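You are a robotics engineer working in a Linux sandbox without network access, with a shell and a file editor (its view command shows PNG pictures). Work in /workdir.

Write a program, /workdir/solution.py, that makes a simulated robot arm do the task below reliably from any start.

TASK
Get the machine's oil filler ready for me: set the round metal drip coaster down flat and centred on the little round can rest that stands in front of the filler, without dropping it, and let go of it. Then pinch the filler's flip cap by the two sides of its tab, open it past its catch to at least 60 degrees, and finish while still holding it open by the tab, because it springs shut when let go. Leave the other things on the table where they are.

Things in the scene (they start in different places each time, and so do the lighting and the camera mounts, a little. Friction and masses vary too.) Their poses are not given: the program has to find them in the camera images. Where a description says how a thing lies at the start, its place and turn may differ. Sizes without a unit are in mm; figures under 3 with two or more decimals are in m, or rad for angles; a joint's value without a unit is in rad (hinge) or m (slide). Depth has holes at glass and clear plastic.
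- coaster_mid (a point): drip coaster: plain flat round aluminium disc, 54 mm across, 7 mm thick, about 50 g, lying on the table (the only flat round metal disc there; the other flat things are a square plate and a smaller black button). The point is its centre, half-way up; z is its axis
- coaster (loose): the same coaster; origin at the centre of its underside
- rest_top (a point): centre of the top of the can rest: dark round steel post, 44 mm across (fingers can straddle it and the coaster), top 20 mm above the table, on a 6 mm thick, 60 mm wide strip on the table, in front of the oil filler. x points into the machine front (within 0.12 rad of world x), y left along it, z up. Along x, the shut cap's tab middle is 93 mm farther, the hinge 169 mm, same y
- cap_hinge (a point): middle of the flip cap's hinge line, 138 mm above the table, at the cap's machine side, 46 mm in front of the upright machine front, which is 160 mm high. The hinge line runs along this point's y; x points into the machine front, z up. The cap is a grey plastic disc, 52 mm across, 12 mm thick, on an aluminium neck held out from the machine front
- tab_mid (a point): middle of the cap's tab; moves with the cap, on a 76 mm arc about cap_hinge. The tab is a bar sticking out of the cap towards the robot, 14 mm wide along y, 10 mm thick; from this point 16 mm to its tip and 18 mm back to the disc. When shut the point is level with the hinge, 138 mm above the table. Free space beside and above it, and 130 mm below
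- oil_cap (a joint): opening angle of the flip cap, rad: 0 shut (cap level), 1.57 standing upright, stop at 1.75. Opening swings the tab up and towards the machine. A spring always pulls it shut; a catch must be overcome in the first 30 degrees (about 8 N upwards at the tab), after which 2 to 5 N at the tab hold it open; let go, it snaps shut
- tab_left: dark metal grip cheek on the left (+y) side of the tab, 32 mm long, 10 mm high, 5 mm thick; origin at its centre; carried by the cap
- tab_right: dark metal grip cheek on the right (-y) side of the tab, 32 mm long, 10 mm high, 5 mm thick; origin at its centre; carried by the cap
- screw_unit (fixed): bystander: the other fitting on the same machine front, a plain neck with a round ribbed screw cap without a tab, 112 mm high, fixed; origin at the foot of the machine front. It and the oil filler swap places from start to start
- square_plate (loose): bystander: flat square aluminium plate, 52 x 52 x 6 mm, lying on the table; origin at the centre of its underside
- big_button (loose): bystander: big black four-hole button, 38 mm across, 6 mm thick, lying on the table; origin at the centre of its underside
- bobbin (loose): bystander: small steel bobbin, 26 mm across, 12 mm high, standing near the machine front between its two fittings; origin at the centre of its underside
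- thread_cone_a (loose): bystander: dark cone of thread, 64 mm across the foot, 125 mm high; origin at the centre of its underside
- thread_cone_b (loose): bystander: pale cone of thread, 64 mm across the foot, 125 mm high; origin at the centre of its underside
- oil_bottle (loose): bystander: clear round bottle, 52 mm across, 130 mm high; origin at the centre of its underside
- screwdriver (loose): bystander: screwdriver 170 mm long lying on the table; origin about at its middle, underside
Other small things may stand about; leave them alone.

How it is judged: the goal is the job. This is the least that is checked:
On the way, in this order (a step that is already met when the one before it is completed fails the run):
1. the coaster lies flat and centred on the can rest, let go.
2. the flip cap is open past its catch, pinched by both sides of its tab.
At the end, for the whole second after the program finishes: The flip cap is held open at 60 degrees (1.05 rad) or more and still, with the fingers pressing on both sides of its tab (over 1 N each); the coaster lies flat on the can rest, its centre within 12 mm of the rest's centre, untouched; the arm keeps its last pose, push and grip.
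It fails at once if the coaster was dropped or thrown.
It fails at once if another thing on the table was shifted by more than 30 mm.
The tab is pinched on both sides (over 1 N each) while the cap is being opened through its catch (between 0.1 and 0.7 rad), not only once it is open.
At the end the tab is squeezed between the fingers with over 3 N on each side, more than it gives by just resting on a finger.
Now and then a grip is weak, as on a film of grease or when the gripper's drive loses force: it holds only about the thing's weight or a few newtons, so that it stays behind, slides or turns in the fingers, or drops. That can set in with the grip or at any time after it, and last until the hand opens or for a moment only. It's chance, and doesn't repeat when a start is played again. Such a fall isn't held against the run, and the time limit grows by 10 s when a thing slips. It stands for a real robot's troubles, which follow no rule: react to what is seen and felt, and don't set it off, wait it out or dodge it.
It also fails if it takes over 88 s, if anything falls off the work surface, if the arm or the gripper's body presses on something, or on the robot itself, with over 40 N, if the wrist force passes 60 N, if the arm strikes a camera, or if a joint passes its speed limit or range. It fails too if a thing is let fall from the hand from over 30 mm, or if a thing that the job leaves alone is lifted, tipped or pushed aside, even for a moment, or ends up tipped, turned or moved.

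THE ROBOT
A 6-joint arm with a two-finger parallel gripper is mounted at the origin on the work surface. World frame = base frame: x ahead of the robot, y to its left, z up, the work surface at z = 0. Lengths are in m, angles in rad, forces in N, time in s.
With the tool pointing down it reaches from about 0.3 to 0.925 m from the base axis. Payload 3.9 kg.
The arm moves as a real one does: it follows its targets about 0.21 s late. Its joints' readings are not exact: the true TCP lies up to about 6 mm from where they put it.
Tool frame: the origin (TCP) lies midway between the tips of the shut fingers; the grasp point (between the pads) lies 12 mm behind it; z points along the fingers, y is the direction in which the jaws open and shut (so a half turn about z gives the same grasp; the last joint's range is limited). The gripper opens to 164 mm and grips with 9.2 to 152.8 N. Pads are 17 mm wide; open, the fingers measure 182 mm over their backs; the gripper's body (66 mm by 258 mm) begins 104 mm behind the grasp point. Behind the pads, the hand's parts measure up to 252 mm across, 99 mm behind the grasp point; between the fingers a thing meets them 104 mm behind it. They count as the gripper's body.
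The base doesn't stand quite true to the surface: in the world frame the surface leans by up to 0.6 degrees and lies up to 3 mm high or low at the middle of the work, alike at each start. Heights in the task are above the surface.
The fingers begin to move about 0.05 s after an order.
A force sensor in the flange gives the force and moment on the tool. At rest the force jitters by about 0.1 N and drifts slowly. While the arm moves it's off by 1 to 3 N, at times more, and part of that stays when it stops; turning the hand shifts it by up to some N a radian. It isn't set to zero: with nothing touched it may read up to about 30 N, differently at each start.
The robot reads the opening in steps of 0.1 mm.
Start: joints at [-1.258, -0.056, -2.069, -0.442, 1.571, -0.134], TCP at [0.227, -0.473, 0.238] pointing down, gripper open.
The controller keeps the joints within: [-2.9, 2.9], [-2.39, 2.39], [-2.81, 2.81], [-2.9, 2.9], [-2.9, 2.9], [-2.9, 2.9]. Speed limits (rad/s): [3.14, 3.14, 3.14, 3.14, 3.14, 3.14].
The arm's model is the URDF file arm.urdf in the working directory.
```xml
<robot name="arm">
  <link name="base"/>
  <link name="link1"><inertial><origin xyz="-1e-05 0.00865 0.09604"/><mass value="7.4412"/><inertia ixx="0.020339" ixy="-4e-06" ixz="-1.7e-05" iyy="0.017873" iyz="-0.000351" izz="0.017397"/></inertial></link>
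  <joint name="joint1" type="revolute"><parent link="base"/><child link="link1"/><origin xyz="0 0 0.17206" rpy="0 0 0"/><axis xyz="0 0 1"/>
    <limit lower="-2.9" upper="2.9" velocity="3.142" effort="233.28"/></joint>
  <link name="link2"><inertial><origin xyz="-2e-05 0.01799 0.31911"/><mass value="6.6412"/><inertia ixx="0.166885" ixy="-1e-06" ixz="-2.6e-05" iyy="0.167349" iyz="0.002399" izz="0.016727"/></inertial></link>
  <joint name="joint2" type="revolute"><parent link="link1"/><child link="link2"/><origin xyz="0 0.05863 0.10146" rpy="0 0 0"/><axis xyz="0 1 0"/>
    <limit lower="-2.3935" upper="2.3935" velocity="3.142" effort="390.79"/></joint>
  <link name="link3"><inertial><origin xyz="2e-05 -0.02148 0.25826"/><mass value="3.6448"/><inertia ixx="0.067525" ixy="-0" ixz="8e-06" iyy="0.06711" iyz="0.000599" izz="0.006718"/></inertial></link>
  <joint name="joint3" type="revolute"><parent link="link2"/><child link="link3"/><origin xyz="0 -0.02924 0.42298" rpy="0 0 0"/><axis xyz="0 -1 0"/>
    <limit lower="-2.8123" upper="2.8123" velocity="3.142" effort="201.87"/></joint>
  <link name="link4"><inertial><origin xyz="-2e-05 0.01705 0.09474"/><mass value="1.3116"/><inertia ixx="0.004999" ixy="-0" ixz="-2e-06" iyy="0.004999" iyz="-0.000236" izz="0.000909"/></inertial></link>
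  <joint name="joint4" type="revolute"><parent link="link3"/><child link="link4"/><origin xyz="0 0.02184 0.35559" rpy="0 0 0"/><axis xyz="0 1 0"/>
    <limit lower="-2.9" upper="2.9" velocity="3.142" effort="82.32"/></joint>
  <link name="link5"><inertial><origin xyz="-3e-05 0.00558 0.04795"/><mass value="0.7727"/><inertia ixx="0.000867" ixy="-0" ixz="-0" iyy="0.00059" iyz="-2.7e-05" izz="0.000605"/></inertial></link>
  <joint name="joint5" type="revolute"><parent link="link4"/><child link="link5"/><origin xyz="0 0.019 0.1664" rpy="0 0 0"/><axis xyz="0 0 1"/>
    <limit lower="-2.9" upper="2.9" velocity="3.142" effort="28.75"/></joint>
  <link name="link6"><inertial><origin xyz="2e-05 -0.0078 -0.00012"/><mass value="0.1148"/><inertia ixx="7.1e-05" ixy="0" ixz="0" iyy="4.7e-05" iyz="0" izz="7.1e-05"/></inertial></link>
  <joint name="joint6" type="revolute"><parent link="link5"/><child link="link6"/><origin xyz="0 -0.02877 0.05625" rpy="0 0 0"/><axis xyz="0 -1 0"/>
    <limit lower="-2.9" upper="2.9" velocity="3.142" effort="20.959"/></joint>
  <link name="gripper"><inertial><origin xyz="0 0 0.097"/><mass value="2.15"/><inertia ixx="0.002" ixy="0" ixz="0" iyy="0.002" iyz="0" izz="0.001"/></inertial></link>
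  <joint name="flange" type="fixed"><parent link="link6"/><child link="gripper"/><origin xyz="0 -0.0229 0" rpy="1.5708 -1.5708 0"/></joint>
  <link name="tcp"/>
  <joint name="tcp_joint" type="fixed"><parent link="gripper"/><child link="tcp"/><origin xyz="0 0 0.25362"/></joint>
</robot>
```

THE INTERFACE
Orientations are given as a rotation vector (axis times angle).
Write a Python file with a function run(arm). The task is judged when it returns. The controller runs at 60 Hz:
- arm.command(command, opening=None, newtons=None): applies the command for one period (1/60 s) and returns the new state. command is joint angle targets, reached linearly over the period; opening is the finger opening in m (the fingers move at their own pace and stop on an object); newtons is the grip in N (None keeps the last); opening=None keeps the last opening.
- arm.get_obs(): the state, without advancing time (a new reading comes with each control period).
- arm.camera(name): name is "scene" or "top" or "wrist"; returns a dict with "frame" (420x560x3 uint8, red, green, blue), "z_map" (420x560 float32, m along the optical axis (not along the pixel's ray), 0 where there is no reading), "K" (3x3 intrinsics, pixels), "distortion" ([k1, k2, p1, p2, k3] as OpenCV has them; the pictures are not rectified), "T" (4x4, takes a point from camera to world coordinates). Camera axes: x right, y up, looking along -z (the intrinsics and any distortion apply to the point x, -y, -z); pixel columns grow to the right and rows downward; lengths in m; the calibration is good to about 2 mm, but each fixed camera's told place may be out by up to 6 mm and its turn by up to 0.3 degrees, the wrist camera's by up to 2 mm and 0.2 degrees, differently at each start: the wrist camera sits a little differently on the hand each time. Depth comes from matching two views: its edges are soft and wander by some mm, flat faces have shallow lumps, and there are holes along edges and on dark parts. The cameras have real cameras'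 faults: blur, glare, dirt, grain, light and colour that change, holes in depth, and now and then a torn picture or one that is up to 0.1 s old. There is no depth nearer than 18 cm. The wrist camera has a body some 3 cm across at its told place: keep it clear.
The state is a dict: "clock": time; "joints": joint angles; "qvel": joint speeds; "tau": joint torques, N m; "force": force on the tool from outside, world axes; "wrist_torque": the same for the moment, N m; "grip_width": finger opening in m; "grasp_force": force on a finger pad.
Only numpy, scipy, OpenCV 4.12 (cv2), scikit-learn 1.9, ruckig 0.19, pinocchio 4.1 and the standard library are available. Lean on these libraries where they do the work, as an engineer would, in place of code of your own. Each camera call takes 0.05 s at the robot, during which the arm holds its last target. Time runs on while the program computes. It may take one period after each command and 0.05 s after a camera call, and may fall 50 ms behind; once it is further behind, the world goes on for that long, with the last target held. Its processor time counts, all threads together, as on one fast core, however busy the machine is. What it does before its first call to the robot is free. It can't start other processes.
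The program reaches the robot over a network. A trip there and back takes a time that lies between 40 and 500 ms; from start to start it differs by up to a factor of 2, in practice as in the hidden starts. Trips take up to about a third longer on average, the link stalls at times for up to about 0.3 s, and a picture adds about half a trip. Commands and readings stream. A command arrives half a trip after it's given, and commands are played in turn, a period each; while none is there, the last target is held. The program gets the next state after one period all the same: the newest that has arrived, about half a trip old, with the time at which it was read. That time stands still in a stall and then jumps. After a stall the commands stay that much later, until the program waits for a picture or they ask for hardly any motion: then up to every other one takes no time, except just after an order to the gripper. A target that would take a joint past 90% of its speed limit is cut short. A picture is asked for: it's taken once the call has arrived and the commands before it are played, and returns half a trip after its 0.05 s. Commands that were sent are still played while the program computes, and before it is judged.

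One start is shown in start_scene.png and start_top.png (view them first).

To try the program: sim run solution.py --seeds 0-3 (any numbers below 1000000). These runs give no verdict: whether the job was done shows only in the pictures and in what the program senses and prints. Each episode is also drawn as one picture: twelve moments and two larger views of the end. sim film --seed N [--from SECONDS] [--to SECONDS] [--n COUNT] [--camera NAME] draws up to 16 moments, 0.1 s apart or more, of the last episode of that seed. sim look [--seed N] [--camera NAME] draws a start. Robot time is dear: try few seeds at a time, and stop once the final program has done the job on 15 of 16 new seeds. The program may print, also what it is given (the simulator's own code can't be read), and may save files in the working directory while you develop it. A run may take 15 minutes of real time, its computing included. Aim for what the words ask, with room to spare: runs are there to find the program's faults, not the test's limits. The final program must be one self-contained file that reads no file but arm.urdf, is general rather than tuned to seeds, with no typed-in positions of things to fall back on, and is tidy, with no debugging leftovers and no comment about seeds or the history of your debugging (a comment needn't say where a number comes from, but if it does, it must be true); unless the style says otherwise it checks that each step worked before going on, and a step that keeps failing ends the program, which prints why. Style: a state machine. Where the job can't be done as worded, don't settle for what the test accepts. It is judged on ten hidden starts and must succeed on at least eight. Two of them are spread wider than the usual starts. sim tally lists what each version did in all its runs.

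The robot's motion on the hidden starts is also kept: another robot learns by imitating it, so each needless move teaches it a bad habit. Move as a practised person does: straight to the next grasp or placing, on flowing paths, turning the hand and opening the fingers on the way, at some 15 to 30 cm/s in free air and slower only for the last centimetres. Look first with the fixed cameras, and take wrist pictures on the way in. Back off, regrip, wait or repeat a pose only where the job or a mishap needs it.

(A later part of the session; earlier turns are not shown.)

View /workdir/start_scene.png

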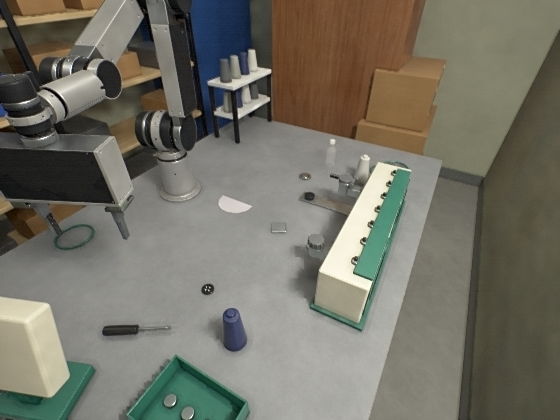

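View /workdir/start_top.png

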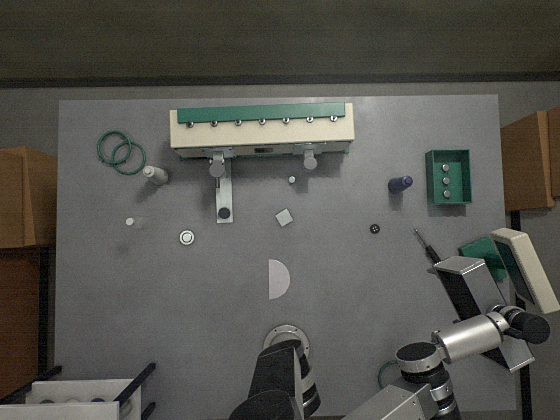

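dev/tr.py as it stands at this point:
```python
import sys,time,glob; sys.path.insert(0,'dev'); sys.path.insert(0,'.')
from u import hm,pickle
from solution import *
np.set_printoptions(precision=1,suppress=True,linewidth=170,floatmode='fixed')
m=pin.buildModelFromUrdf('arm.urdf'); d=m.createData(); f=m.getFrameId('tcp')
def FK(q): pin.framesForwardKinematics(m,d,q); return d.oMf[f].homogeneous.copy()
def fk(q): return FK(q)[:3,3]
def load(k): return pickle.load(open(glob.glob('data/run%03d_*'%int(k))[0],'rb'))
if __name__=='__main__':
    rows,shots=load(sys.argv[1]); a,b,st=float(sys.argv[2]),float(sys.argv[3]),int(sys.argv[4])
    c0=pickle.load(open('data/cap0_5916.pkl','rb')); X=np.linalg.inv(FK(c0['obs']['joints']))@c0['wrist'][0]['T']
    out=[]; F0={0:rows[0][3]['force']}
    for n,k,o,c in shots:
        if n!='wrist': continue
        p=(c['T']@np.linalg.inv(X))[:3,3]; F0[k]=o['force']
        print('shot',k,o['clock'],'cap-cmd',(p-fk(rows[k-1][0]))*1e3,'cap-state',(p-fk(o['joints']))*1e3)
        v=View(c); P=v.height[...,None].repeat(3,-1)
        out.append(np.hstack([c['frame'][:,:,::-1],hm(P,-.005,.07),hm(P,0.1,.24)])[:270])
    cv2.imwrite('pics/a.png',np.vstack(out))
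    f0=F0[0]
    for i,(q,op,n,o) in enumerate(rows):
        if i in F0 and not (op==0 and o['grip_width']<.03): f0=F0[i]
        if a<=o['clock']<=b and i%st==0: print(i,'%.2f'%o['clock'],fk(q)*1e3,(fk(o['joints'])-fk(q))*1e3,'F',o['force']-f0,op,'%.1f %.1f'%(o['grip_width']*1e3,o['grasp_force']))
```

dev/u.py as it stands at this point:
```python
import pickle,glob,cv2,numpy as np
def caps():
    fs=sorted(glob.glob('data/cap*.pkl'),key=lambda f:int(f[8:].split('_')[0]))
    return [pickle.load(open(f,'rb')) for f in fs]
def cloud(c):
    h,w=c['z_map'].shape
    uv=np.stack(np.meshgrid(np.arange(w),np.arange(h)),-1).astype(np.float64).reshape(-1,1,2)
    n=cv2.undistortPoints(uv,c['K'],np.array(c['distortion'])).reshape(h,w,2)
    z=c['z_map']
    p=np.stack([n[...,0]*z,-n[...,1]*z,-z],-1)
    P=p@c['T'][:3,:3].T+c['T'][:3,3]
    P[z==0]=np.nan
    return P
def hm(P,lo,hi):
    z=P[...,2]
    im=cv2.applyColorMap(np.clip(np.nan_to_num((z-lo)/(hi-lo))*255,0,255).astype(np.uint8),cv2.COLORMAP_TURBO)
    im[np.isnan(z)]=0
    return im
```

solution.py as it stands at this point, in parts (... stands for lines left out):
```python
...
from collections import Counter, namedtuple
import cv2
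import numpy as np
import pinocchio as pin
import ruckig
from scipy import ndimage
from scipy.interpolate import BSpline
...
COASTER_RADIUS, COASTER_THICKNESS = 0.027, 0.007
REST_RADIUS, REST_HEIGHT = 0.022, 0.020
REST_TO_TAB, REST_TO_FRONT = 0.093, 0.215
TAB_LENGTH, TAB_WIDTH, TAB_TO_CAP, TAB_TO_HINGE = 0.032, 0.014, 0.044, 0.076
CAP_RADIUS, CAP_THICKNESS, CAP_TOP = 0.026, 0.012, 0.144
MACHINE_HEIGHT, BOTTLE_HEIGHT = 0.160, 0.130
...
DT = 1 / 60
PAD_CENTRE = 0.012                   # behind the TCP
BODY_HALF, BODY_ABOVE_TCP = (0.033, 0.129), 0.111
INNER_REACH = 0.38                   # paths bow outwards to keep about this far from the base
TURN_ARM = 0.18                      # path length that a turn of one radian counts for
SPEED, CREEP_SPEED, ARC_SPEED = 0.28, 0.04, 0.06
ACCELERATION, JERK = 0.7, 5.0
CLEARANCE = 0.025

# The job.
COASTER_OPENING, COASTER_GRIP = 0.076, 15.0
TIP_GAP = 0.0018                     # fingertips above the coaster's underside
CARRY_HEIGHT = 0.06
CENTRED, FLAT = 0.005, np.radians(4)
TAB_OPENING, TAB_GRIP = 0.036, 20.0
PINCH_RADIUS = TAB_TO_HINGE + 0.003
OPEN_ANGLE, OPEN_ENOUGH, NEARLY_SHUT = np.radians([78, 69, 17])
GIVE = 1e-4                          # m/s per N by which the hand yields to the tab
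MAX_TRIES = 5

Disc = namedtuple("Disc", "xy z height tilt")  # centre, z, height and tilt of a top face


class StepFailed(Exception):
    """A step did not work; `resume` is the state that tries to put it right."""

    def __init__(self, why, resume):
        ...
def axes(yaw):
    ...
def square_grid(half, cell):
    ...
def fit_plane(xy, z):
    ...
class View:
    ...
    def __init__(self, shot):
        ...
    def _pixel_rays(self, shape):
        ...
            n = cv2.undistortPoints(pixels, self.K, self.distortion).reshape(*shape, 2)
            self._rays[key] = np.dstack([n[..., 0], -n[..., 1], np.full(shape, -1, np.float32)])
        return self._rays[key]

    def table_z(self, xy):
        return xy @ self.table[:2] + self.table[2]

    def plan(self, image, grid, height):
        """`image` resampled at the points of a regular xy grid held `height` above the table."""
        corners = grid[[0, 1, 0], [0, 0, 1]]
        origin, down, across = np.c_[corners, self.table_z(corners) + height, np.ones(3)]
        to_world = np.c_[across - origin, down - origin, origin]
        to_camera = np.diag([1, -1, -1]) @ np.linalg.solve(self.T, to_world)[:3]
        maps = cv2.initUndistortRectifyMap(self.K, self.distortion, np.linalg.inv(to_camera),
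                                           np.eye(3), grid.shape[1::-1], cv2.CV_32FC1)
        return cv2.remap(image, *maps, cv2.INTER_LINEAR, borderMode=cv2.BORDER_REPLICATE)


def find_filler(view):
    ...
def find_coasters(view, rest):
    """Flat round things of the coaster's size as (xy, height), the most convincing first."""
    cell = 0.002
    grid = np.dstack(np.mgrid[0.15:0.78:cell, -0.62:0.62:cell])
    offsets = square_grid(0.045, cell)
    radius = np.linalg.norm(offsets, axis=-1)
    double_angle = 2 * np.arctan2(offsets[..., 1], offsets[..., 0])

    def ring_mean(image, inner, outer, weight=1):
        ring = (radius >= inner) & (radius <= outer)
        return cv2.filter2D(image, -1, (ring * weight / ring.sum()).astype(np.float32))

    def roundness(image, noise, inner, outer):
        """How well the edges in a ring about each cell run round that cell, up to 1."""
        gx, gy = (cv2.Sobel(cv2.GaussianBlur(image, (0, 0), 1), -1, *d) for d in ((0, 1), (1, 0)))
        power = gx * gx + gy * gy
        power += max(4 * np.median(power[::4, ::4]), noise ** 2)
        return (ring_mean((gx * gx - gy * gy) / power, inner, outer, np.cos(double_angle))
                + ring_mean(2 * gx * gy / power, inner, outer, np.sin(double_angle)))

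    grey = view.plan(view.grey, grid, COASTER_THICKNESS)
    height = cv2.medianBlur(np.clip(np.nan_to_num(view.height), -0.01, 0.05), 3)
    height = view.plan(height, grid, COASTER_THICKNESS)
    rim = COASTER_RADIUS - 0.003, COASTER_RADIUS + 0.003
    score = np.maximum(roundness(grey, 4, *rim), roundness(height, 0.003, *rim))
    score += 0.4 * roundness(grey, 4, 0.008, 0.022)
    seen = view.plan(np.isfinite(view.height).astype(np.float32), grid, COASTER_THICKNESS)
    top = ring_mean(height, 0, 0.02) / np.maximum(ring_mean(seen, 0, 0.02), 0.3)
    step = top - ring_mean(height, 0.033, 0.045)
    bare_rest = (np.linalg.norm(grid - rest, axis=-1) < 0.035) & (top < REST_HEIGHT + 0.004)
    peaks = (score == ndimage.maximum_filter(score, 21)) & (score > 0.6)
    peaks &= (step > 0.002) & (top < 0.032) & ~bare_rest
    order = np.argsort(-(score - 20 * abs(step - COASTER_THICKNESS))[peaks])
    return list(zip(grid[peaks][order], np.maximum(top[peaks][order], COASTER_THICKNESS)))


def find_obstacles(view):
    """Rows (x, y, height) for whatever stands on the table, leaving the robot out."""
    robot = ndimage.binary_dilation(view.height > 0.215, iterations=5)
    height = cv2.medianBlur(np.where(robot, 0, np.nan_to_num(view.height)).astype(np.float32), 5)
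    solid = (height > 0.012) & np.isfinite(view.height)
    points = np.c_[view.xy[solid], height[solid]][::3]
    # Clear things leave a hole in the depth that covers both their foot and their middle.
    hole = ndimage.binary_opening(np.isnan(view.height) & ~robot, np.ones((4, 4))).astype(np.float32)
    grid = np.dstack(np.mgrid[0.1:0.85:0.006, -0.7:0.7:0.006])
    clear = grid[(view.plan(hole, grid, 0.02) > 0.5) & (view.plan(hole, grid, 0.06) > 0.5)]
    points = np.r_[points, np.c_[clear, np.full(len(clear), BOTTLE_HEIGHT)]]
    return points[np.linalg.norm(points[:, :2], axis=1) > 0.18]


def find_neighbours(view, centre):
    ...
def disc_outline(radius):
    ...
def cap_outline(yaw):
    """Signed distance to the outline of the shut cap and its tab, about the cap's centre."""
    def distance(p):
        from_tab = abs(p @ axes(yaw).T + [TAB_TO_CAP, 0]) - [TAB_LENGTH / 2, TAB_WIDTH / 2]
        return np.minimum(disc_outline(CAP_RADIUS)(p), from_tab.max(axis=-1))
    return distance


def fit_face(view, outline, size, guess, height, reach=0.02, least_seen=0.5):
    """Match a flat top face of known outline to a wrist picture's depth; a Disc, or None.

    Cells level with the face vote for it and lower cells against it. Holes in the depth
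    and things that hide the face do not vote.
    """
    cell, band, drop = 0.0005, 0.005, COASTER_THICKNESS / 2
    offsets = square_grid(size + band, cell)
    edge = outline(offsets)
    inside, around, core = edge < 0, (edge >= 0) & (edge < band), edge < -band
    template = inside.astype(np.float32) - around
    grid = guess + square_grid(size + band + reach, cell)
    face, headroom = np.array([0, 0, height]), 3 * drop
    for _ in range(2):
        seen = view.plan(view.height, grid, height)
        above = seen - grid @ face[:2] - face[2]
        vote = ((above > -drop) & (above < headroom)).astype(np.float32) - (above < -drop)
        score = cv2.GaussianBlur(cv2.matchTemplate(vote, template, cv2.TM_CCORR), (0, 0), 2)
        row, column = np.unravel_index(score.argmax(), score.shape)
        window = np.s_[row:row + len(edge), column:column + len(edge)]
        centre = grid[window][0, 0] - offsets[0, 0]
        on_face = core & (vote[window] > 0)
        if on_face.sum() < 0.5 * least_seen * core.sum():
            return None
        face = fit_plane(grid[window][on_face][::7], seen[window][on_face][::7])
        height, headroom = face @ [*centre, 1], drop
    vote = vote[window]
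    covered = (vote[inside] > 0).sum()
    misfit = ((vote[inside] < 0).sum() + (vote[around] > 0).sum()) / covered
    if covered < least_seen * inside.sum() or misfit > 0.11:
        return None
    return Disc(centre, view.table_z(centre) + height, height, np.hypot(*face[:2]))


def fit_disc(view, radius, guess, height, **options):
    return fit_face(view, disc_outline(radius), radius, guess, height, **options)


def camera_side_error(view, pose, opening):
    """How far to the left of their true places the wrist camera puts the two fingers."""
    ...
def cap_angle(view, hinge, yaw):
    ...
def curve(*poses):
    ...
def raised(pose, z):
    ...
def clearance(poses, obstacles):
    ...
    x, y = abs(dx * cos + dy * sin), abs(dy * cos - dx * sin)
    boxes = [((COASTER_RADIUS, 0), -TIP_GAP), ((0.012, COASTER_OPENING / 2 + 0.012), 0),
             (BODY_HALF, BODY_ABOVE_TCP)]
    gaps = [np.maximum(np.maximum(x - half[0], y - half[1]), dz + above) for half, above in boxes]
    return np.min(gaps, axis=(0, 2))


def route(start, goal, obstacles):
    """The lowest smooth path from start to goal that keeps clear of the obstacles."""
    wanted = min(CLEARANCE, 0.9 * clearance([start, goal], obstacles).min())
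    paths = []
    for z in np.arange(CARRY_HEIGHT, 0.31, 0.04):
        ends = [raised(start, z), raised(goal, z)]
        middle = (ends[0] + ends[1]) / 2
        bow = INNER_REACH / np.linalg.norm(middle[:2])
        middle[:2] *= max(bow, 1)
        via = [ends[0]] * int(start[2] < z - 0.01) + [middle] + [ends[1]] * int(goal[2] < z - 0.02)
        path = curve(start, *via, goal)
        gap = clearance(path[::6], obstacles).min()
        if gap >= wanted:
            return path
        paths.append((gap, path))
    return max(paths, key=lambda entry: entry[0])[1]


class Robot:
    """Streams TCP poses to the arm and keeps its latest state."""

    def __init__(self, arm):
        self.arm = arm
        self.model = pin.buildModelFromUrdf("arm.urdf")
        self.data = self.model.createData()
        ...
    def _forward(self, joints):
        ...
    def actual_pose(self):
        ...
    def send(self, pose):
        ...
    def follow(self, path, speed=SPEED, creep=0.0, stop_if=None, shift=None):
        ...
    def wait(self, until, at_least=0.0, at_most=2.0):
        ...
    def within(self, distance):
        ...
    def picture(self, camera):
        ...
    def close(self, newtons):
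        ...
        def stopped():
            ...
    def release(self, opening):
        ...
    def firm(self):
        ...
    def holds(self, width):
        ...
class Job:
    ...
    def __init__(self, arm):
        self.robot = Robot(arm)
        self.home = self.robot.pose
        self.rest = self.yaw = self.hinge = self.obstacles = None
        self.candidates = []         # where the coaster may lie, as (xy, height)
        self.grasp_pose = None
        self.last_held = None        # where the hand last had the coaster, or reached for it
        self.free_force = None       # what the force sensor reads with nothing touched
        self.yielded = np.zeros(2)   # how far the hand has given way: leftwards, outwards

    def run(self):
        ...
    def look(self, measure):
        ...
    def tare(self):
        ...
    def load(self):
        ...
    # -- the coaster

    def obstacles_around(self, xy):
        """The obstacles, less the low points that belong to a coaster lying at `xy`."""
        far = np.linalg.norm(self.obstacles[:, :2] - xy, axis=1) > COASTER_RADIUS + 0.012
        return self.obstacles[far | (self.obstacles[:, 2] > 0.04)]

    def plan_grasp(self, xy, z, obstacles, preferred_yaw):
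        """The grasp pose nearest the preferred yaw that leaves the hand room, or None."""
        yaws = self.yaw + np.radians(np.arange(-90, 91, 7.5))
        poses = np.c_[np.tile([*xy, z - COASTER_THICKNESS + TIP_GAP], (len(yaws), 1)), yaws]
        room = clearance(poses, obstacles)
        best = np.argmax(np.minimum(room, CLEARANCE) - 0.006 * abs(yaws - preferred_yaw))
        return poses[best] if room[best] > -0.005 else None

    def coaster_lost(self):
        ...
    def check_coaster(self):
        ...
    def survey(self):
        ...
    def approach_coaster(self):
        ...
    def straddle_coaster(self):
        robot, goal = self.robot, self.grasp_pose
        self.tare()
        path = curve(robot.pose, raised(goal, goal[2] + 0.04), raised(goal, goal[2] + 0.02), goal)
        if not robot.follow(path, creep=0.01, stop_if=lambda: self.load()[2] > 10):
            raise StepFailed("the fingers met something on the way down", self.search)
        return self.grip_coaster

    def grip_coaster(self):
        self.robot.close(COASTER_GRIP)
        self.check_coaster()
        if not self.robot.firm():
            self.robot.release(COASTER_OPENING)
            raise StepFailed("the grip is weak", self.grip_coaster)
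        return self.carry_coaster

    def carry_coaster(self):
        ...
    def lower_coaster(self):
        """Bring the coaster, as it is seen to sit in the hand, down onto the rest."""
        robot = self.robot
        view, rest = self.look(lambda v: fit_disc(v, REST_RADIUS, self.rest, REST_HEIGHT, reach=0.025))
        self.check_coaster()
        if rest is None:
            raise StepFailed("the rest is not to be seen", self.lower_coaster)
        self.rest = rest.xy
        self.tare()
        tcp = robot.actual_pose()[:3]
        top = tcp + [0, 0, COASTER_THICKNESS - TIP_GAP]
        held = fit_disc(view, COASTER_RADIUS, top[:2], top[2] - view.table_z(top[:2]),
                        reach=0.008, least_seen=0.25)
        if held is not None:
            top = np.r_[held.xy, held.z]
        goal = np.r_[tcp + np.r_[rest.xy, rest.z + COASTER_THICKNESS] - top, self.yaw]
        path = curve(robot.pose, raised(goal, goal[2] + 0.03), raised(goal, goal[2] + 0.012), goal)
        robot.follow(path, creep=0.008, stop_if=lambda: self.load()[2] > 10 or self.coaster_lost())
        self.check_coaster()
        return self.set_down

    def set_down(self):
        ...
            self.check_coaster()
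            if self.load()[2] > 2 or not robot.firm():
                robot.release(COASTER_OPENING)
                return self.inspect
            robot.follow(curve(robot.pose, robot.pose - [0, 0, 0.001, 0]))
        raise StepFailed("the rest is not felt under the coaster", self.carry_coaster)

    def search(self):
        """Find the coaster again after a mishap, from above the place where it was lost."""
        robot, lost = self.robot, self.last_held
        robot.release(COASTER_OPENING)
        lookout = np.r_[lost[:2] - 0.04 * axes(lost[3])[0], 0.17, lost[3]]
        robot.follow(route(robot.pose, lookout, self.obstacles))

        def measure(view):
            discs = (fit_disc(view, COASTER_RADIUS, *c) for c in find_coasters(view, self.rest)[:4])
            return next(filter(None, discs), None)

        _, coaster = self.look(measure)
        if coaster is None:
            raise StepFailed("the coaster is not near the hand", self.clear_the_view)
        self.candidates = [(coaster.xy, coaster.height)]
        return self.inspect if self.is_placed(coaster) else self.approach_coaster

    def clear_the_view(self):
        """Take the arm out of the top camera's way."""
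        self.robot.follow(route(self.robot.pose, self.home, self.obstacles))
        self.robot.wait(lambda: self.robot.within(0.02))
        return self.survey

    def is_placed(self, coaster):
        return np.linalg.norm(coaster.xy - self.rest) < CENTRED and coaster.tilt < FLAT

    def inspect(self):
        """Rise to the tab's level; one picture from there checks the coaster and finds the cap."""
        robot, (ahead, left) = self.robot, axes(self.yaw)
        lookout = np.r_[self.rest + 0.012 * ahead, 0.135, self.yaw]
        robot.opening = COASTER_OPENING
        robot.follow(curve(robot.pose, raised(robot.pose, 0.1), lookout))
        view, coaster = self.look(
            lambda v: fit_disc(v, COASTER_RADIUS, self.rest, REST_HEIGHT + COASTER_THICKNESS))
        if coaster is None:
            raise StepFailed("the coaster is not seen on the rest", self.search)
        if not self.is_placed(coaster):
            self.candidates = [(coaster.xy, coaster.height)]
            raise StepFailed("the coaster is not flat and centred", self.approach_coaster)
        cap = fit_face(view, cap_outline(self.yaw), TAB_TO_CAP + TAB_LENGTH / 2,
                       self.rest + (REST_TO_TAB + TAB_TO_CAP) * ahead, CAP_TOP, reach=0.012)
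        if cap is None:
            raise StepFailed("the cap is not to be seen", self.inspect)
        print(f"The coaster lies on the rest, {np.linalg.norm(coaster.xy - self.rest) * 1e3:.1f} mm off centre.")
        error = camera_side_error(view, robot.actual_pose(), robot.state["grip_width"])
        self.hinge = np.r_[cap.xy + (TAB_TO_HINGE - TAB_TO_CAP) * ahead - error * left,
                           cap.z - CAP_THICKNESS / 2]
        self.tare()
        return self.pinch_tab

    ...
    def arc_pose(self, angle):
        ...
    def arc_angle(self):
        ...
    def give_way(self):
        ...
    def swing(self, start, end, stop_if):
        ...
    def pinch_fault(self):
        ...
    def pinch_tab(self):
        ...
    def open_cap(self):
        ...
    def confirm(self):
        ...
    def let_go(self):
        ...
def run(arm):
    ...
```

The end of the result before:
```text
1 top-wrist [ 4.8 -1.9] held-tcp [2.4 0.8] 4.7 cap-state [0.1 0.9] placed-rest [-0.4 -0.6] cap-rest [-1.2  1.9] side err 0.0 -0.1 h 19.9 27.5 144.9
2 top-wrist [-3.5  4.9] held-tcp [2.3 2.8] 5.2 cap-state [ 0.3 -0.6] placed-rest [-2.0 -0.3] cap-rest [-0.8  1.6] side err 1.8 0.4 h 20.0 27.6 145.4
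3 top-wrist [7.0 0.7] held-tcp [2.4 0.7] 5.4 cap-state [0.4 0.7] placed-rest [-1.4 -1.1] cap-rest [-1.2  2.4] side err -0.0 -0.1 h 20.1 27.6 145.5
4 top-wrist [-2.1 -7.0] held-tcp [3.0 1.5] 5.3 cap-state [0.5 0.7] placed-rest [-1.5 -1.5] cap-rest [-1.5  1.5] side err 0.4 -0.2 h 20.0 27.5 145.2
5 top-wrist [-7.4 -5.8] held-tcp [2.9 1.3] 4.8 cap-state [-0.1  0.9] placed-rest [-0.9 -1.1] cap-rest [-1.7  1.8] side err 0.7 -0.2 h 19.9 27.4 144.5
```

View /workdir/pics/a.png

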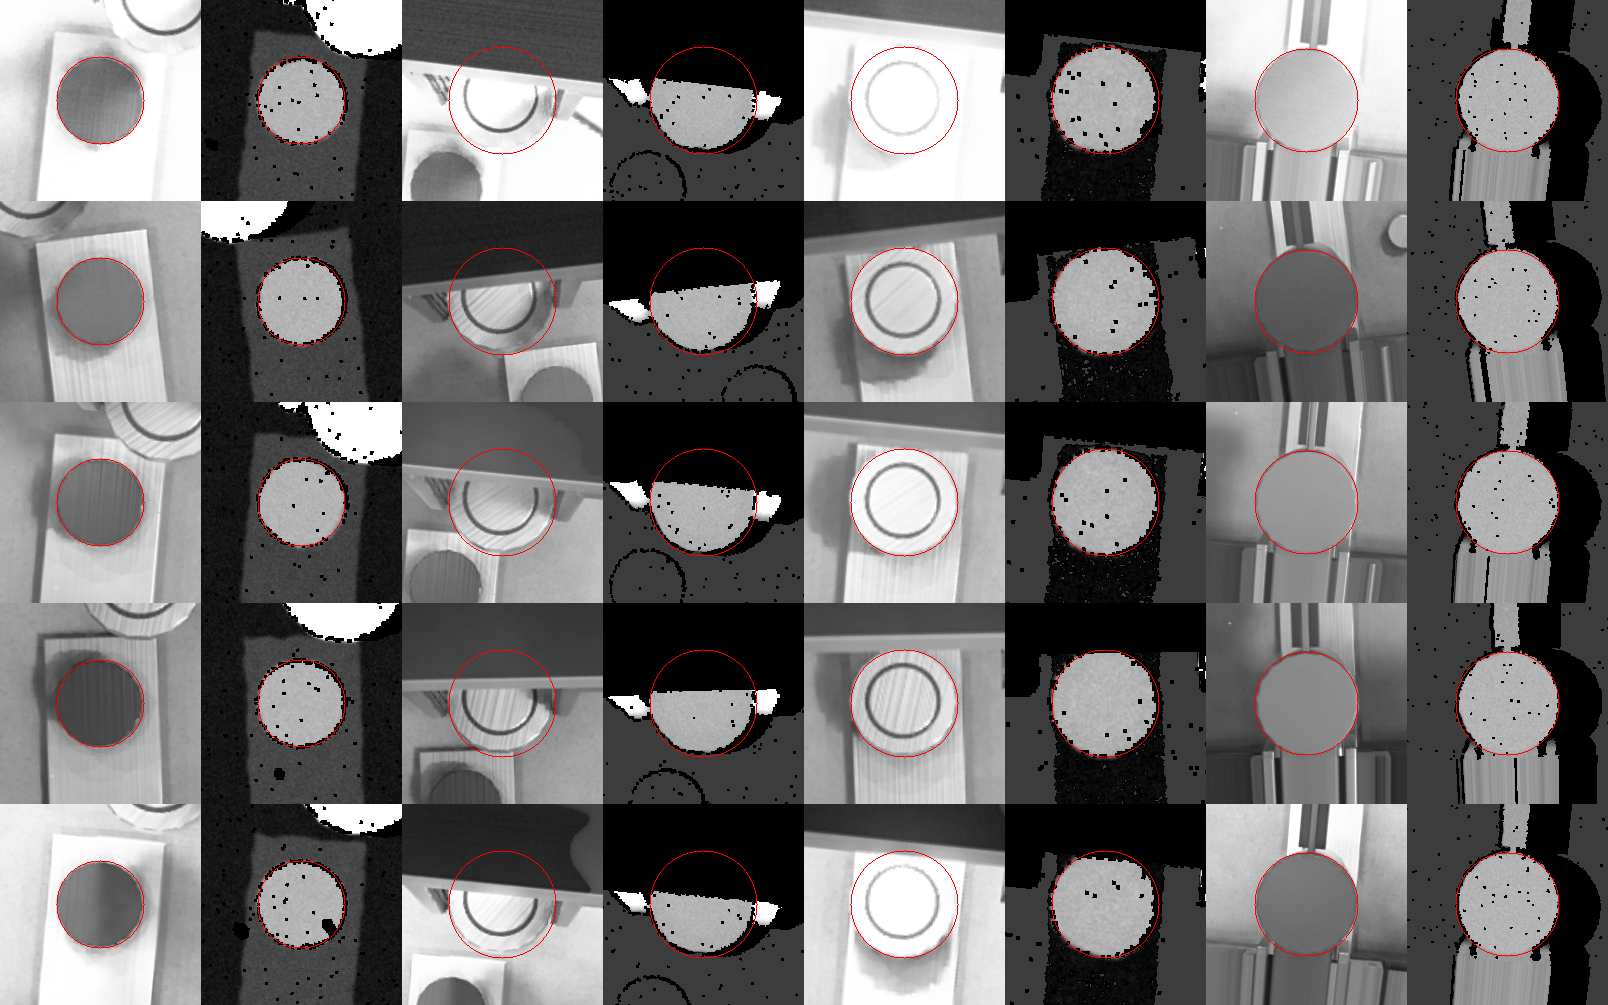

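```bash
cd /workdir; python - <<'E'
s=open('solution.py').read()
i=s.index('def fit_face('); j=s.index('def fit_disc(')
s=s[:i]+'''def fit_face(view, outline, size, guess, height, reach=0.02, least_seen=0.5):
    """Match a flat top face of known outline to a wrist picture's depth; a Face, or None.

    The outline is slid over the cells that are level with the face, and the face's plane
    is then refitted inside it. `size` bounds the outline, `reach` the error of the guess.
    """
    cell, band, drop = 0.0005, 0.004, COASTER_THICKNESS / 2
    offsets = square_grid(size + band, cell)
    grid = guess + square_grid(size + band + reach, cell)
    plane, headroom = np.array([0, 0, height]), 4 * drop
    for _ in range(3):
        slope = plane[:2]
        foreshortening = np.eye(2) + np.outer(slope, slope) / (1 + np.sqrt(1 + slope @ slope))
        edge = outline(offsets @ foreshortening)
        inside, around, core = edge < 0, (edge >= 0) & (edge < band), edge < -band
        expected = grid @ slope + plane[2]
        seen = view.plan(view.height, grid, expected, cv2.INTER_NEAREST)
        level, lower = (seen > expected - drop) & (seen < expected + headroom), seen < expected - drop
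        template = (inside & ~core).astype(np.float32) - around
        score = cv2.matchTemplate(level.astype(np.float32), template, cv2.TM_CCORR)
        row, column = np.unravel_index(cv2.GaussianBlur(score, (0, 0), 2).argmax(), score.shape)
        window = np.s_[row:row + len(edge), column:column + len(edge)]
        centre, level, lower = grid[window][0, 0] - offsets[0, 0], level[window], lower[window]
        if (core & level).sum() < 0.5 * least_seen * core.sum():
            return None
        plane = fit_plane(grid[window][core & level][::7], seen[window][core & level][::7])
        headroom = drop
    covered = level[inside].sum()
    if covered < least_seen * inside.sum() or lower[inside].sum() + level[around].sum() > 0.1 * covered:
        return None
    height = plane @ [*centre, 1]
    return Face(centre, view.table_z(centre) + height, height, plane[:2])


'''+s[j:]
s=s.replace('Disc = namedtuple("Disc", "xy z height tilt")  # centre, z, height and tilt of a top face','Face = namedtuple("Face", "xy z height slope")  # of a flat top face, at its centre')
s=s.replace('''    def plan(self, image, grid, height):
        """`image` resampled at the points of a regular xy grid held `height` above the table."""
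        corners = grid[[0, 1, 0], [0, 0, 1]]
        origin, down, across = np.c_[corners, self.table_z(corners) + height, np.ones(3)]
''','''    def plan(self, image, grid, height, interpolation=cv2.INTER_LINEAR):
        """`image` resampled on a regular xy grid that lies in a plane at the given height(s)."""
        first = [0, 1, 0], [0, 0, 1]
        z = self.table_z(grid[first]) + np.broadcast_to(height, grid.shape[:2])[first]
        origin, down, across = np.c_[grid[first], z, np.ones(3)]
''').replace("return cv2.remap(image, *maps, cv2.INTER_LINEAR, borderMode=cv2.BORDER_REPLICATE)","return cv2.remap(image, *maps, interpolation, borderMode=cv2.BORDER_REPLICATE)")
s=s.replace("coaster.tilt < FLAT","np.linalg.norm(coaster.slope) < FLAT")
open('solution.py','w').write(s)
E
time python dev/off.py 1 2 3 4 5
```

```text
1 top-wrist [ 4.3 -2.0] held-tcp [0.0 0.0] 4.7 cap-state [0.1 0.9] placed-rest [-1.4 -1.2] cap-rest [-1.8  2.3] side err 0.0 -0.1 h 19.9 27.5 144.9
2 top-wrist [-3.5  4.9] held-tcp [-0.3  1.5] 5.2 cap-state [ 0.3 -0.6] placed-rest [-2.0 -0.3] cap-rest [-1.3  2.2] side err 1.8 0.4 h 20.1 27.5 145.3
3 top-wrist [7.0 0.7] held-tcp [0.0 0.0] 5.4 cap-state [0.4 0.7] placed-rest [-1.8 -1.7] cap-rest [-1.2  2.4] side err -0.0 -0.1 h 20.1 27.6 145.4
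4 top-wrist [-2.1 -6.5] held-tcp [0.0 0.5] 5.2 cap-state [0.5 0.7] placed-rest [-2.0 -1.5] cap-rest [-1.5  2.5] side err 0.4 -0.2 h 20.0 27.5 145.1
5 top-wrist [-7.4 -5.8] held-tcp [-0.1  0.5] 4.7 cap-state [-0.1  0.9] placed-rest [-1.3 -1.6] cap-rest [-1.8  2.3] side err 0.7 -0.2 h 19.8 27.4 144.5

real	0m1.317s
user	0m1.813s
sys	0m0.104s
```

```bash
cd /workdir; python - <<'E'
import sys; sys.path.insert(0,'dev')
from tr import *
for k in (3,5):
    rows,shots=load(k); ws=[s for s in shots if s[0]=='wrist']; F0=ws[2][2]['force']; R=FK(rows[-1][0])[:3,:3]*[1,-1,-1]
    tab=[i for i,r in enumerate(rows) if abs(r[3]['grip_width']-.014)<.002]; p0=fk(rows[tab[0]][0])
    for i in tab[::8]:
        q,op,n,o=rows[i]; print('%.2f'%o['clock'],(fk(q)-p0)@R*1e3,(fk(o['joints'])-p0)@R*1e3,(o['force']-F0)@R,(o['wrist_torque']-ws[2][2]['wrist_torque'])@R*10)
    print()
E
```

```text
12.31 [0.0 0.0 0.0] [-0.2 -0.1  0.1] [-0.2 -1.4 -0.5] [-7.2  1.2  0.1]
12.44 [ 0.0 -0.0  0.5] [-0.3 -0.6  0.1] [-1.1 -2.7 -0.1] [-6.4  1.9  2.3]
12.57 [ 0.2 -0.1  6.4] [-0.3 -0.5  0.1] [-2.1 -3.3  0.6] [-7.6  4.6  2.2]
12.70 [ 1.3 -0.1 14.4] [-0.2 -0.5  0.1] [-3.3 -4.0  0.4] [-8.7  7.6  2.2]
12.83 [ 3.1 -0.2 22.1] [-0.3 -0.4  2.4] [ 2.3 -6.3 -8.2] [-17.3  -6.5   1.4]
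12.97 [ 5.8 -0.3 29.7] [-0.1 -0.4  7.8] [ 1.1 -5.7 -9.3] [-15.2  -2.0   1.5]
13.11 [ 9.2 -0.3 36.9] [ 0.9 -0.3 14.9] [-1.7 -5.8 -9.5] [-14.9   6.0   1.4]
13.23 [13.3 -0.4 43.7] [ 2.3 -0.3 21.4] [-5.7 -4.8 -9.3] [-13.4  14.9   1.4]
13.37 [18.1 -0.5 50.2] [ 4.5 -0.3 28.2] [-10.0  -3.7  -7.8] [-9.7 26.7  1.5]
13.51 [23.4 -0.5 56.1] [ 7.7 -0.3 35.3] [-16.2  -1.5  -4.0] [-4.4 42.8  1.6]
13.64 [29.3 -0.5 61.6] [11.5 -0.4 41.7] [-21.3   0.5   0.8] [ 1.4 58.1  1.8]
13.77 [35.7 -0.5 66.4] [16.2 -0.4 47.9] [-22.3   2.4   2.6] [ 6.8 59.9  1.8]
13.91 [42.5 -0.5 70.6] [23.1 -0.3 55.6] [-15.8   2.0   1.7] [ 5.9 42.4  1.6]
14.03 [49.8 -0.5 74.0] [29.3 -0.2 61.1] [-13.7   1.6   1.8] [ 5.4 36.7  1.4]
14.18 [57.4 -0.4 76.7] [36.6 -0.1 66.4] [-10.9   1.7   2.2] [ 4.8 30.6  1.3]
14.31 [62.2 -0.4 77.9] [44.0 -0.1 70.7] [-9.3  2.3  2.0] [ 4.3 26.2  1.0]
14.43 [62.4 -0.4 78.0] [51.1 -0.0 73.9] [-8.5  1.1  1.9] [ 3.9 22.5  0.8]
14.57 [62.4 -0.4 78.0] [57.6  0.0 76.3] [-6.9  1.4  1.5] [ 2.2 18.5  0.6]

15.57 [0.0 0.0 0.0] [-0.3 -0.1  0.1] [-1.9 -4.5  0.4] [-16.7   4.5   0.3]
15.70 [-0.0 -0.0  0.5] [-0.3 -0.8  0.1] [-2.0 -3.2  1.3] [-8.5  3.6  2.4]
15.82 [ 0.2 -0.1  6.4] [-0.3 -0.7  0.0] [-3.2 -4.3  2.2] [-11.3   6.7   2.3]
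15.97 [ 1.2 -0.1 14.4] [-0.3 -0.7  0.0] [-5.1 -4.5  2.2] [-11.9  11.8   2.2]
16.10 [ 3.0 -0.2 22.2] [-0.3 -0.6  0.8] [ 2.0 -6.6 -6.7] [-17.0  -6.4   2.1]
16.24 [ 5.7 -0.3 29.7] [-0.3 -0.7  5.5] [ 1.7 -6.0 -9.0] [-16.2  -5.3   1.7]
16.37 [ 9.2 -0.4 36.9] [ 0.3 -0.7 11.5] [ 0.6 -5.1 -9.8] [-13.3  -0.5   1.8]
16.50 [13.3 -0.4 43.8] [ 1.7 -0.6 18.9] [-5.0 -4.2 -8.7] [-12.2  14.2   1.8]
16.64 [18.1 -0.5 50.2] [ 4.0 -0.6 26.6] [-8.7 -4.8 -7.9] [-10.9  25.0   1.7]
16.77 [23.4 -0.5 56.1] [ 6.8 -0.6 33.4] [-14.3  -3.4  -5.0] [-8.8 38.1  1.7]
16.90 [29.3 -0.6 61.5] [10.3 -0.5 39.7] [-18.7  -2.2  -1.2] [-5.5 49.5  1.7]
17.04 [35.7 -0.6 66.4] [15.5 -0.5 46.9] [-17.3   0.2   0.1] [-1.0 47.0  1.8]
17.18 [42.6 -0.6 70.5] [21.8 -0.4 54.3] [-11.0  -1.2  -2.9] [-2.6 28.9  1.6]
17.31 [49.9 -0.6 73.8] [27.9 -0.4 60.1] [-9.7 -0.7 -2.4] [-2.2 25.4  1.4]
17.43 [57.5 -0.6 76.4] [34.1 -0.3 64.9] [-8.2 -0.9 -2.7] [-2.1 22.1  1.3]
17.57 [62.3 -0.6 77.6] [41.6 -0.2 69.6] [-6.6 -0.2 -1.8] [-1.6 19.8  1.1]
17.70 [62.5 -0.6 77.6] [48.6 -0.2 73.0] [-6.3  0.1 -1.5] [-1.1 18.2  1.0]
17.83 [62.5 -0.6 77.6] [55.6 -0.1 75.7] [-5.6 -0.5 -1.1] [-1.3 15.7  0.7]
```

```bash
cd /workdir; python - <<'E'
s=open('solution.py').read()
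def rep(a,b):
    global s
    assert s.count(a)==1,a
    s=s.replace(a,b)
def between(a,b,new):
    global s
    i=s.index(a); j=s.index(b,i); s=s[:i]+new+s[j:]
rep('''    """Flat round things of the coaster's size as (xy, height), the most convincing first."""''','''    """Flat round things of the coaster's size as Candidates, the most convincing first."""''')
rep('''    order = np.argsort(-(score - 20 * abs(step - COASTER_THICKNESS))[peaks])
    return list(zip(grid[peaks][order], np.maximum(top[peaks][order], COASTER_THICKNESS)))
''','''    score -= 20 * abs(step - COASTER_THICKNESS)
    found = map(Candidate, score[peaks], grid[peaks], np.maximum(top[peaks], COASTER_THICKNESS))
    return sorted(found, key=lambda candidate: -candidate.score)
''')
rep('''Face = namedtuple(''','''Candidate = namedtuple("Candidate", "score xy height")  # something that may be the coaster
Face = namedtuple(''')
rep('''    return points[np.linalg.norm(points[:, :2], axis=1) > 0.18]
''','''    distance = np.linalg.norm(points[:, :2], axis=1)
    return points[(distance > 0.18) & (distance < 0.9)]
''')
between('def route(','class Robot:','''def route(start, goal, obstacles, drop=0.0):
    """The lowest smooth path that keeps clear of the obstacles, ending `drop` straight down."""
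    ends = np.array([start, goal])
    room_at_ends = clearance(ends, obstacles) - 0.002
    least_radius = min(INNER_REACH, *np.linalg.norm(ends[:, :2], axis=1))
    options = []
    for z in np.arange(CARRY_HEIGHT, 0.31, 0.04):
        up, over = raised(start, z), raised(goal, z)
        middle = (up + over) / 2
        middle[:2] *= max(1, least_radius / np.linalg.norm(middle[:2]))
        via = [up] if start[2] < z - 0.01 else []
        via += [middle, over] if goal[2] < z - 0.02 else [middle]
        via += [goal + [0, 0, drop, 0]] if drop else []
        path = curve(start, *via, goal)
        from_ends = np.linalg.norm(path[::6, None, :2] - ends[:, :2], axis=-1)
        wanted = np.minimum(CLEARANCE, (room_at_ends + 0.2 * from_ends).min(axis=1))
        shortfall = (wanted - clearance(path[::6], obstacles)).max()
        if shortfall <= 0:
            return path
        options.append((shortfall + 0.02 * z, path))
    return min(options, key=lambda option: option[0])[1]


''')
rep('''        self.candidates = []         # where the coaster may lie, as (xy, height)
''','''        self.candidates = []         # those the hand has not yet been to
''')
between('    def plan_grasp(','    def grip_coaster(','''    def roomy_pose(self, xy, z, obstacles, preferred_yaw):
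        """The grasp pose nearest the preferred yaw that leaves the hand room, or None."""
        yaws = self.yaw + np.radians(np.arange(-90, 91, 7.5))
        poses = np.c_[np.tile([*xy, z - COASTER_THICKNESS + TIP_GAP], (len(yaws), 1)), yaws]
        room = clearance(poses, obstacles)
        best = np.argmax(np.minimum(room, CLEARANCE) - 0.006 * abs(yaws - preferred_yaw))
        return poses[best] if room[best] > -0.005 else None

    def plan_grasp(self, view, coaster):
        """Choose how to take the coaster as seen in a wrist view; a leaning one by its level rims."""
        yaw = self.robot.pose[3]
        if np.linalg.norm(coaster.slope) > 2 * FLAT:
            yaw = (np.arctan2(*coaster.slope[::-1]) + np.pi / 2) % np.pi - np.pi / 2
        self.obstacles = self.obstacles_around(coaster.xy)
        nearby = np.r_[self.obstacles, find_neighbours(view, coaster.xy)]
        self.grasp_pose = self.roomy_pose(coaster.xy, coaster.z, nearby, yaw)
        if self.grasp_pose is None:
            raise StepFailed("there is no room for the hand at the coaster", None)

    def coaster_lost(self):
        robot = self.robot
        held = robot.holds(2 * COASTER_RADIUS) or (robot.firm() and robot.state["grip_width"] > 0.004)
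        if held:
            self.last_place = robot.actual_pose()
        return not held

    def check_coaster(self):
        if self.coaster_lost():
            raise StepFailed("the coaster has slipped out of the fingers", self.search)

    def is_placed(self, coaster):
        return np.linalg.norm(coaster.xy - self.rest) < CENTRED and np.linalg.norm(coaster.slope) < FLAT

    def survey(self):
        view = self.robot.picture("top")
        filler = find_filler(view)
        if filler is None:
            raise StepFailed("the oil filler and its rest are not to be seen", self.survey)
        self.rest, self.yaw = filler
        self.obstacles = find_obstacles(view)
        found = find_coasters(view, self.rest)
        if not found or found[0].score < CONVINCING:
            found += find_coasters(self.robot.picture("scene"), self.rest)
        self.candidates = sorted(found, key=lambda candidate: -candidate.score)[:3]
        if not self.candidates:
            raise StepFailed("the coaster is not to be seen", self.survey)
        return self.approach_coaster

    def approach_coaster(self):
        """To a place just above the best candidate, to measure it and plan the grasp."""
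        robot = self.robot
        _, xy, height = self.candidates.pop(0)
        obstacles = self.obstacles_around(xy)
        grasp = self.roomy_pose(xy, height, obstacles, self.yaw)
        if grasp is None:
            raise StepFailed("there is no room for the hand at the coaster", self.next_look())
        self.last_place = grasp
        robot.opening = COASTER_OPENING
        lookout = grasp + np.r_[-0.015 * axes(grasp[3])[0], 0.073, 0]
        robot.follow(route(robot.pose, lookout, obstacles))
        view, coaster = self.look(lambda v: fit_disc(v, COASTER_RADIUS, xy, height))
        if coaster is None:
            raise StepFailed("what lies here does not look like the coaster", self.search)
        self.plan_grasp(view, coaster)
        return self.straddle_coaster

    def next_look(self):
        return self.approach_coaster if self.candidates else self.clear_the_view

    def straddle_coaster(self):
        robot = self.robot
        self.tare()
        self.last_place = self.grasp_pose
        path = route(robot.pose, self.grasp_pose, self.obstacles, drop=0.02)
        if not robot.follow(path, creep=0.01, stop_if=lambda: self.load()[2] > 12):
            raise StepFailed("the fingers met something on the way down", self.search)
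        return self.grip_coaster

''')
rep('''        self.robot.close(COASTER_GRIP)
        self.check_coaster()
''','''        self.robot.close(COASTER_GRIP)
        if not self.robot.holds(2 * COASTER_RADIUS):
            raise StepFailed("the fingers missed the coaster", self.search)
''')
rep("self.last_held = None        # where the hand last had the coaster, or reached for it","self.last_place = None       # where the hand last had the coaster, or reached for it")
rep("REST_HEIGHT, reach=0.025))","REST_HEIGHT, reach=0.035))")
between('    def search(self):','    def clear_the_view(','''    def search(self):
        """Find the coaster again after a mishap, from above the place where it was lost."""
        robot, lost = self.robot, self.last_place
        robot.release(COASTER_OPENING)
        lookout = np.r_[lost[:2] - 0.04 * axes(lost[3])[0], 0.17, lost[3]]
        robot.follow(route(robot.pose, lookout, self.obstacles))

        def measure(view):
            guesses = [(c.xy, c.height) for c in find_coasters(view, self.rest)[:4]]
            guesses += [(lost[:2], COASTER_THICKNESS), (self.rest, REST_HEIGHT + COASTER_THICKNESS)]
            return next(filter(None, (fit_disc(view, COASTER_RADIUS, *g) for g in guesses)), None)

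        view, coaster = self.look(measure)
        if coaster is None:
            raise StepFailed("the coaster is not near the hand", self.next_look())
        if self.is_placed(coaster):
            return self.inspect
        self.plan_grasp(view, coaster)
        return self.straddle_coaster

''')
rep('''    def is_placed(self, coaster):
        return np.linalg.norm(coaster.xy - self.rest) < CENTRED and np.linalg.norm(coaster.slope) < FLAT

    def inspect''','    def inspect')
rep('''            self.candidates = [(coaster.xy, coaster.height)]
            raise StepFailed("the coaster is not flat and centred", self.approach_coaster)''','''            self.plan_grasp(view, coaster)
            raise StepFailed("the coaster is not flat and centred", self.straddle_coaster)''')
rep('''            raise StepFailed("the grip is weak", self.grip_coaster)
''','''            raise StepFailed("the grip is weak", self.grip_coaster)
        self.candidates = []
''')
rep("CARRY_HEIGHT = 0.06\n","CARRY_HEIGHT = 0.06\nCONVINCING = 0.9                     # a candidate's score that needs no second camera\n")
open('solution.py','w').write(s)
E
cat > dev/t4.py <<'E'
import sys,time,glob; sys.path.insert(0,'dev'); sys.path.insert(0,'.')
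from u import caps,pickle,hm
from solution import *
np.set_printoptions(precision=3,suppress=True,linewidth=150)
for i,c in enumerate(caps()):
    v=View(c['top'][0]); f=find_filler(v)
    for V in (v,View(c['scene'][0])):
        print(i,' | '.join('%.2f %s %.1f'%(a,b,h*1e3) for a,b,h in find_coasters(V,f[0])[:4]))
E
python dev/t4.py
```

```text
0 1.16 [0.538 0.25 ] 9.0 | 0.70 [ 0.442 -0.354] 7.0 | 0.69 [ 0.424 -0.034] 7.0
0 0.82 [0.532 0.246] 7.0 | 0.63 [ 0.436 -0.362] 7.0
1 1.22 [ 0.504 -0.272] 7.3 | 0.88 [0.418 0.024] 7.0 | 0.57 [0.446 0.37 ] 7.0
1 1.09 [ 0.51  -0.282] 7.7 | 0.84 [0.426 0.008] 7.0
2 1.02 [ 0.506 -0.002] 7.0 | 0.62 [0.514 0.3  ] 7.0
2 1.10 [0.498 0.002] 7.2 | 0.81 [ 0.488 -0.374] 7.0 | 0.75 [0.508 0.302] 7.0
3 1.14 [ 0.474 -0.092] 7.0 | 0.77 [0.454 0.368] 7.0
3 0.97 [0.452 0.37 ] 7.0 | 0.77 [ 0.478 -0.086] 8.0 | 0.61 [ 0.432 -0.366] 7.0
4 1.06 [0.458 0.418] 7.0 | 0.78 [ 0.47  -0.384] 7.0 | 0.60 [0.44 0.02] 7.0 | 0.57 [ 0.596 -0.004] 7.0
4 0.75 [0.45  0.422] 8.2 | 0.75 [ 0.47  -0.384] 7.0 | 0.60 [0.438 0.018] 7.7
5 1.19 [ 0.368 -0.242] 7.1 | 0.86 [0.53  0.344] 7.0 | 0.72 [0.596 0.016] 7.0 | 0.61 [0.458 0.002] 7.0
5 1.10 [ 0.37  -0.246] 8.7
6 1.17 [ 0.41  -0.128] 8.3 | 0.57 [ 0.438 -0.322] 7.0
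6 1.09 [ 0.41 -0.12] 7.0 | 0.71 [ 0.436 -0.32 ] 7.0
7 1.12 [ 0.454 -0.106] 8.0 | 0.65 [0.49  0.368] 7.0 | 0.64 [ 0.516 -0.312] 7.0
7 0.91 [ 0.452 -0.102] 7.9 | 0.72 [ 0.516 -0.314] 7.0
```

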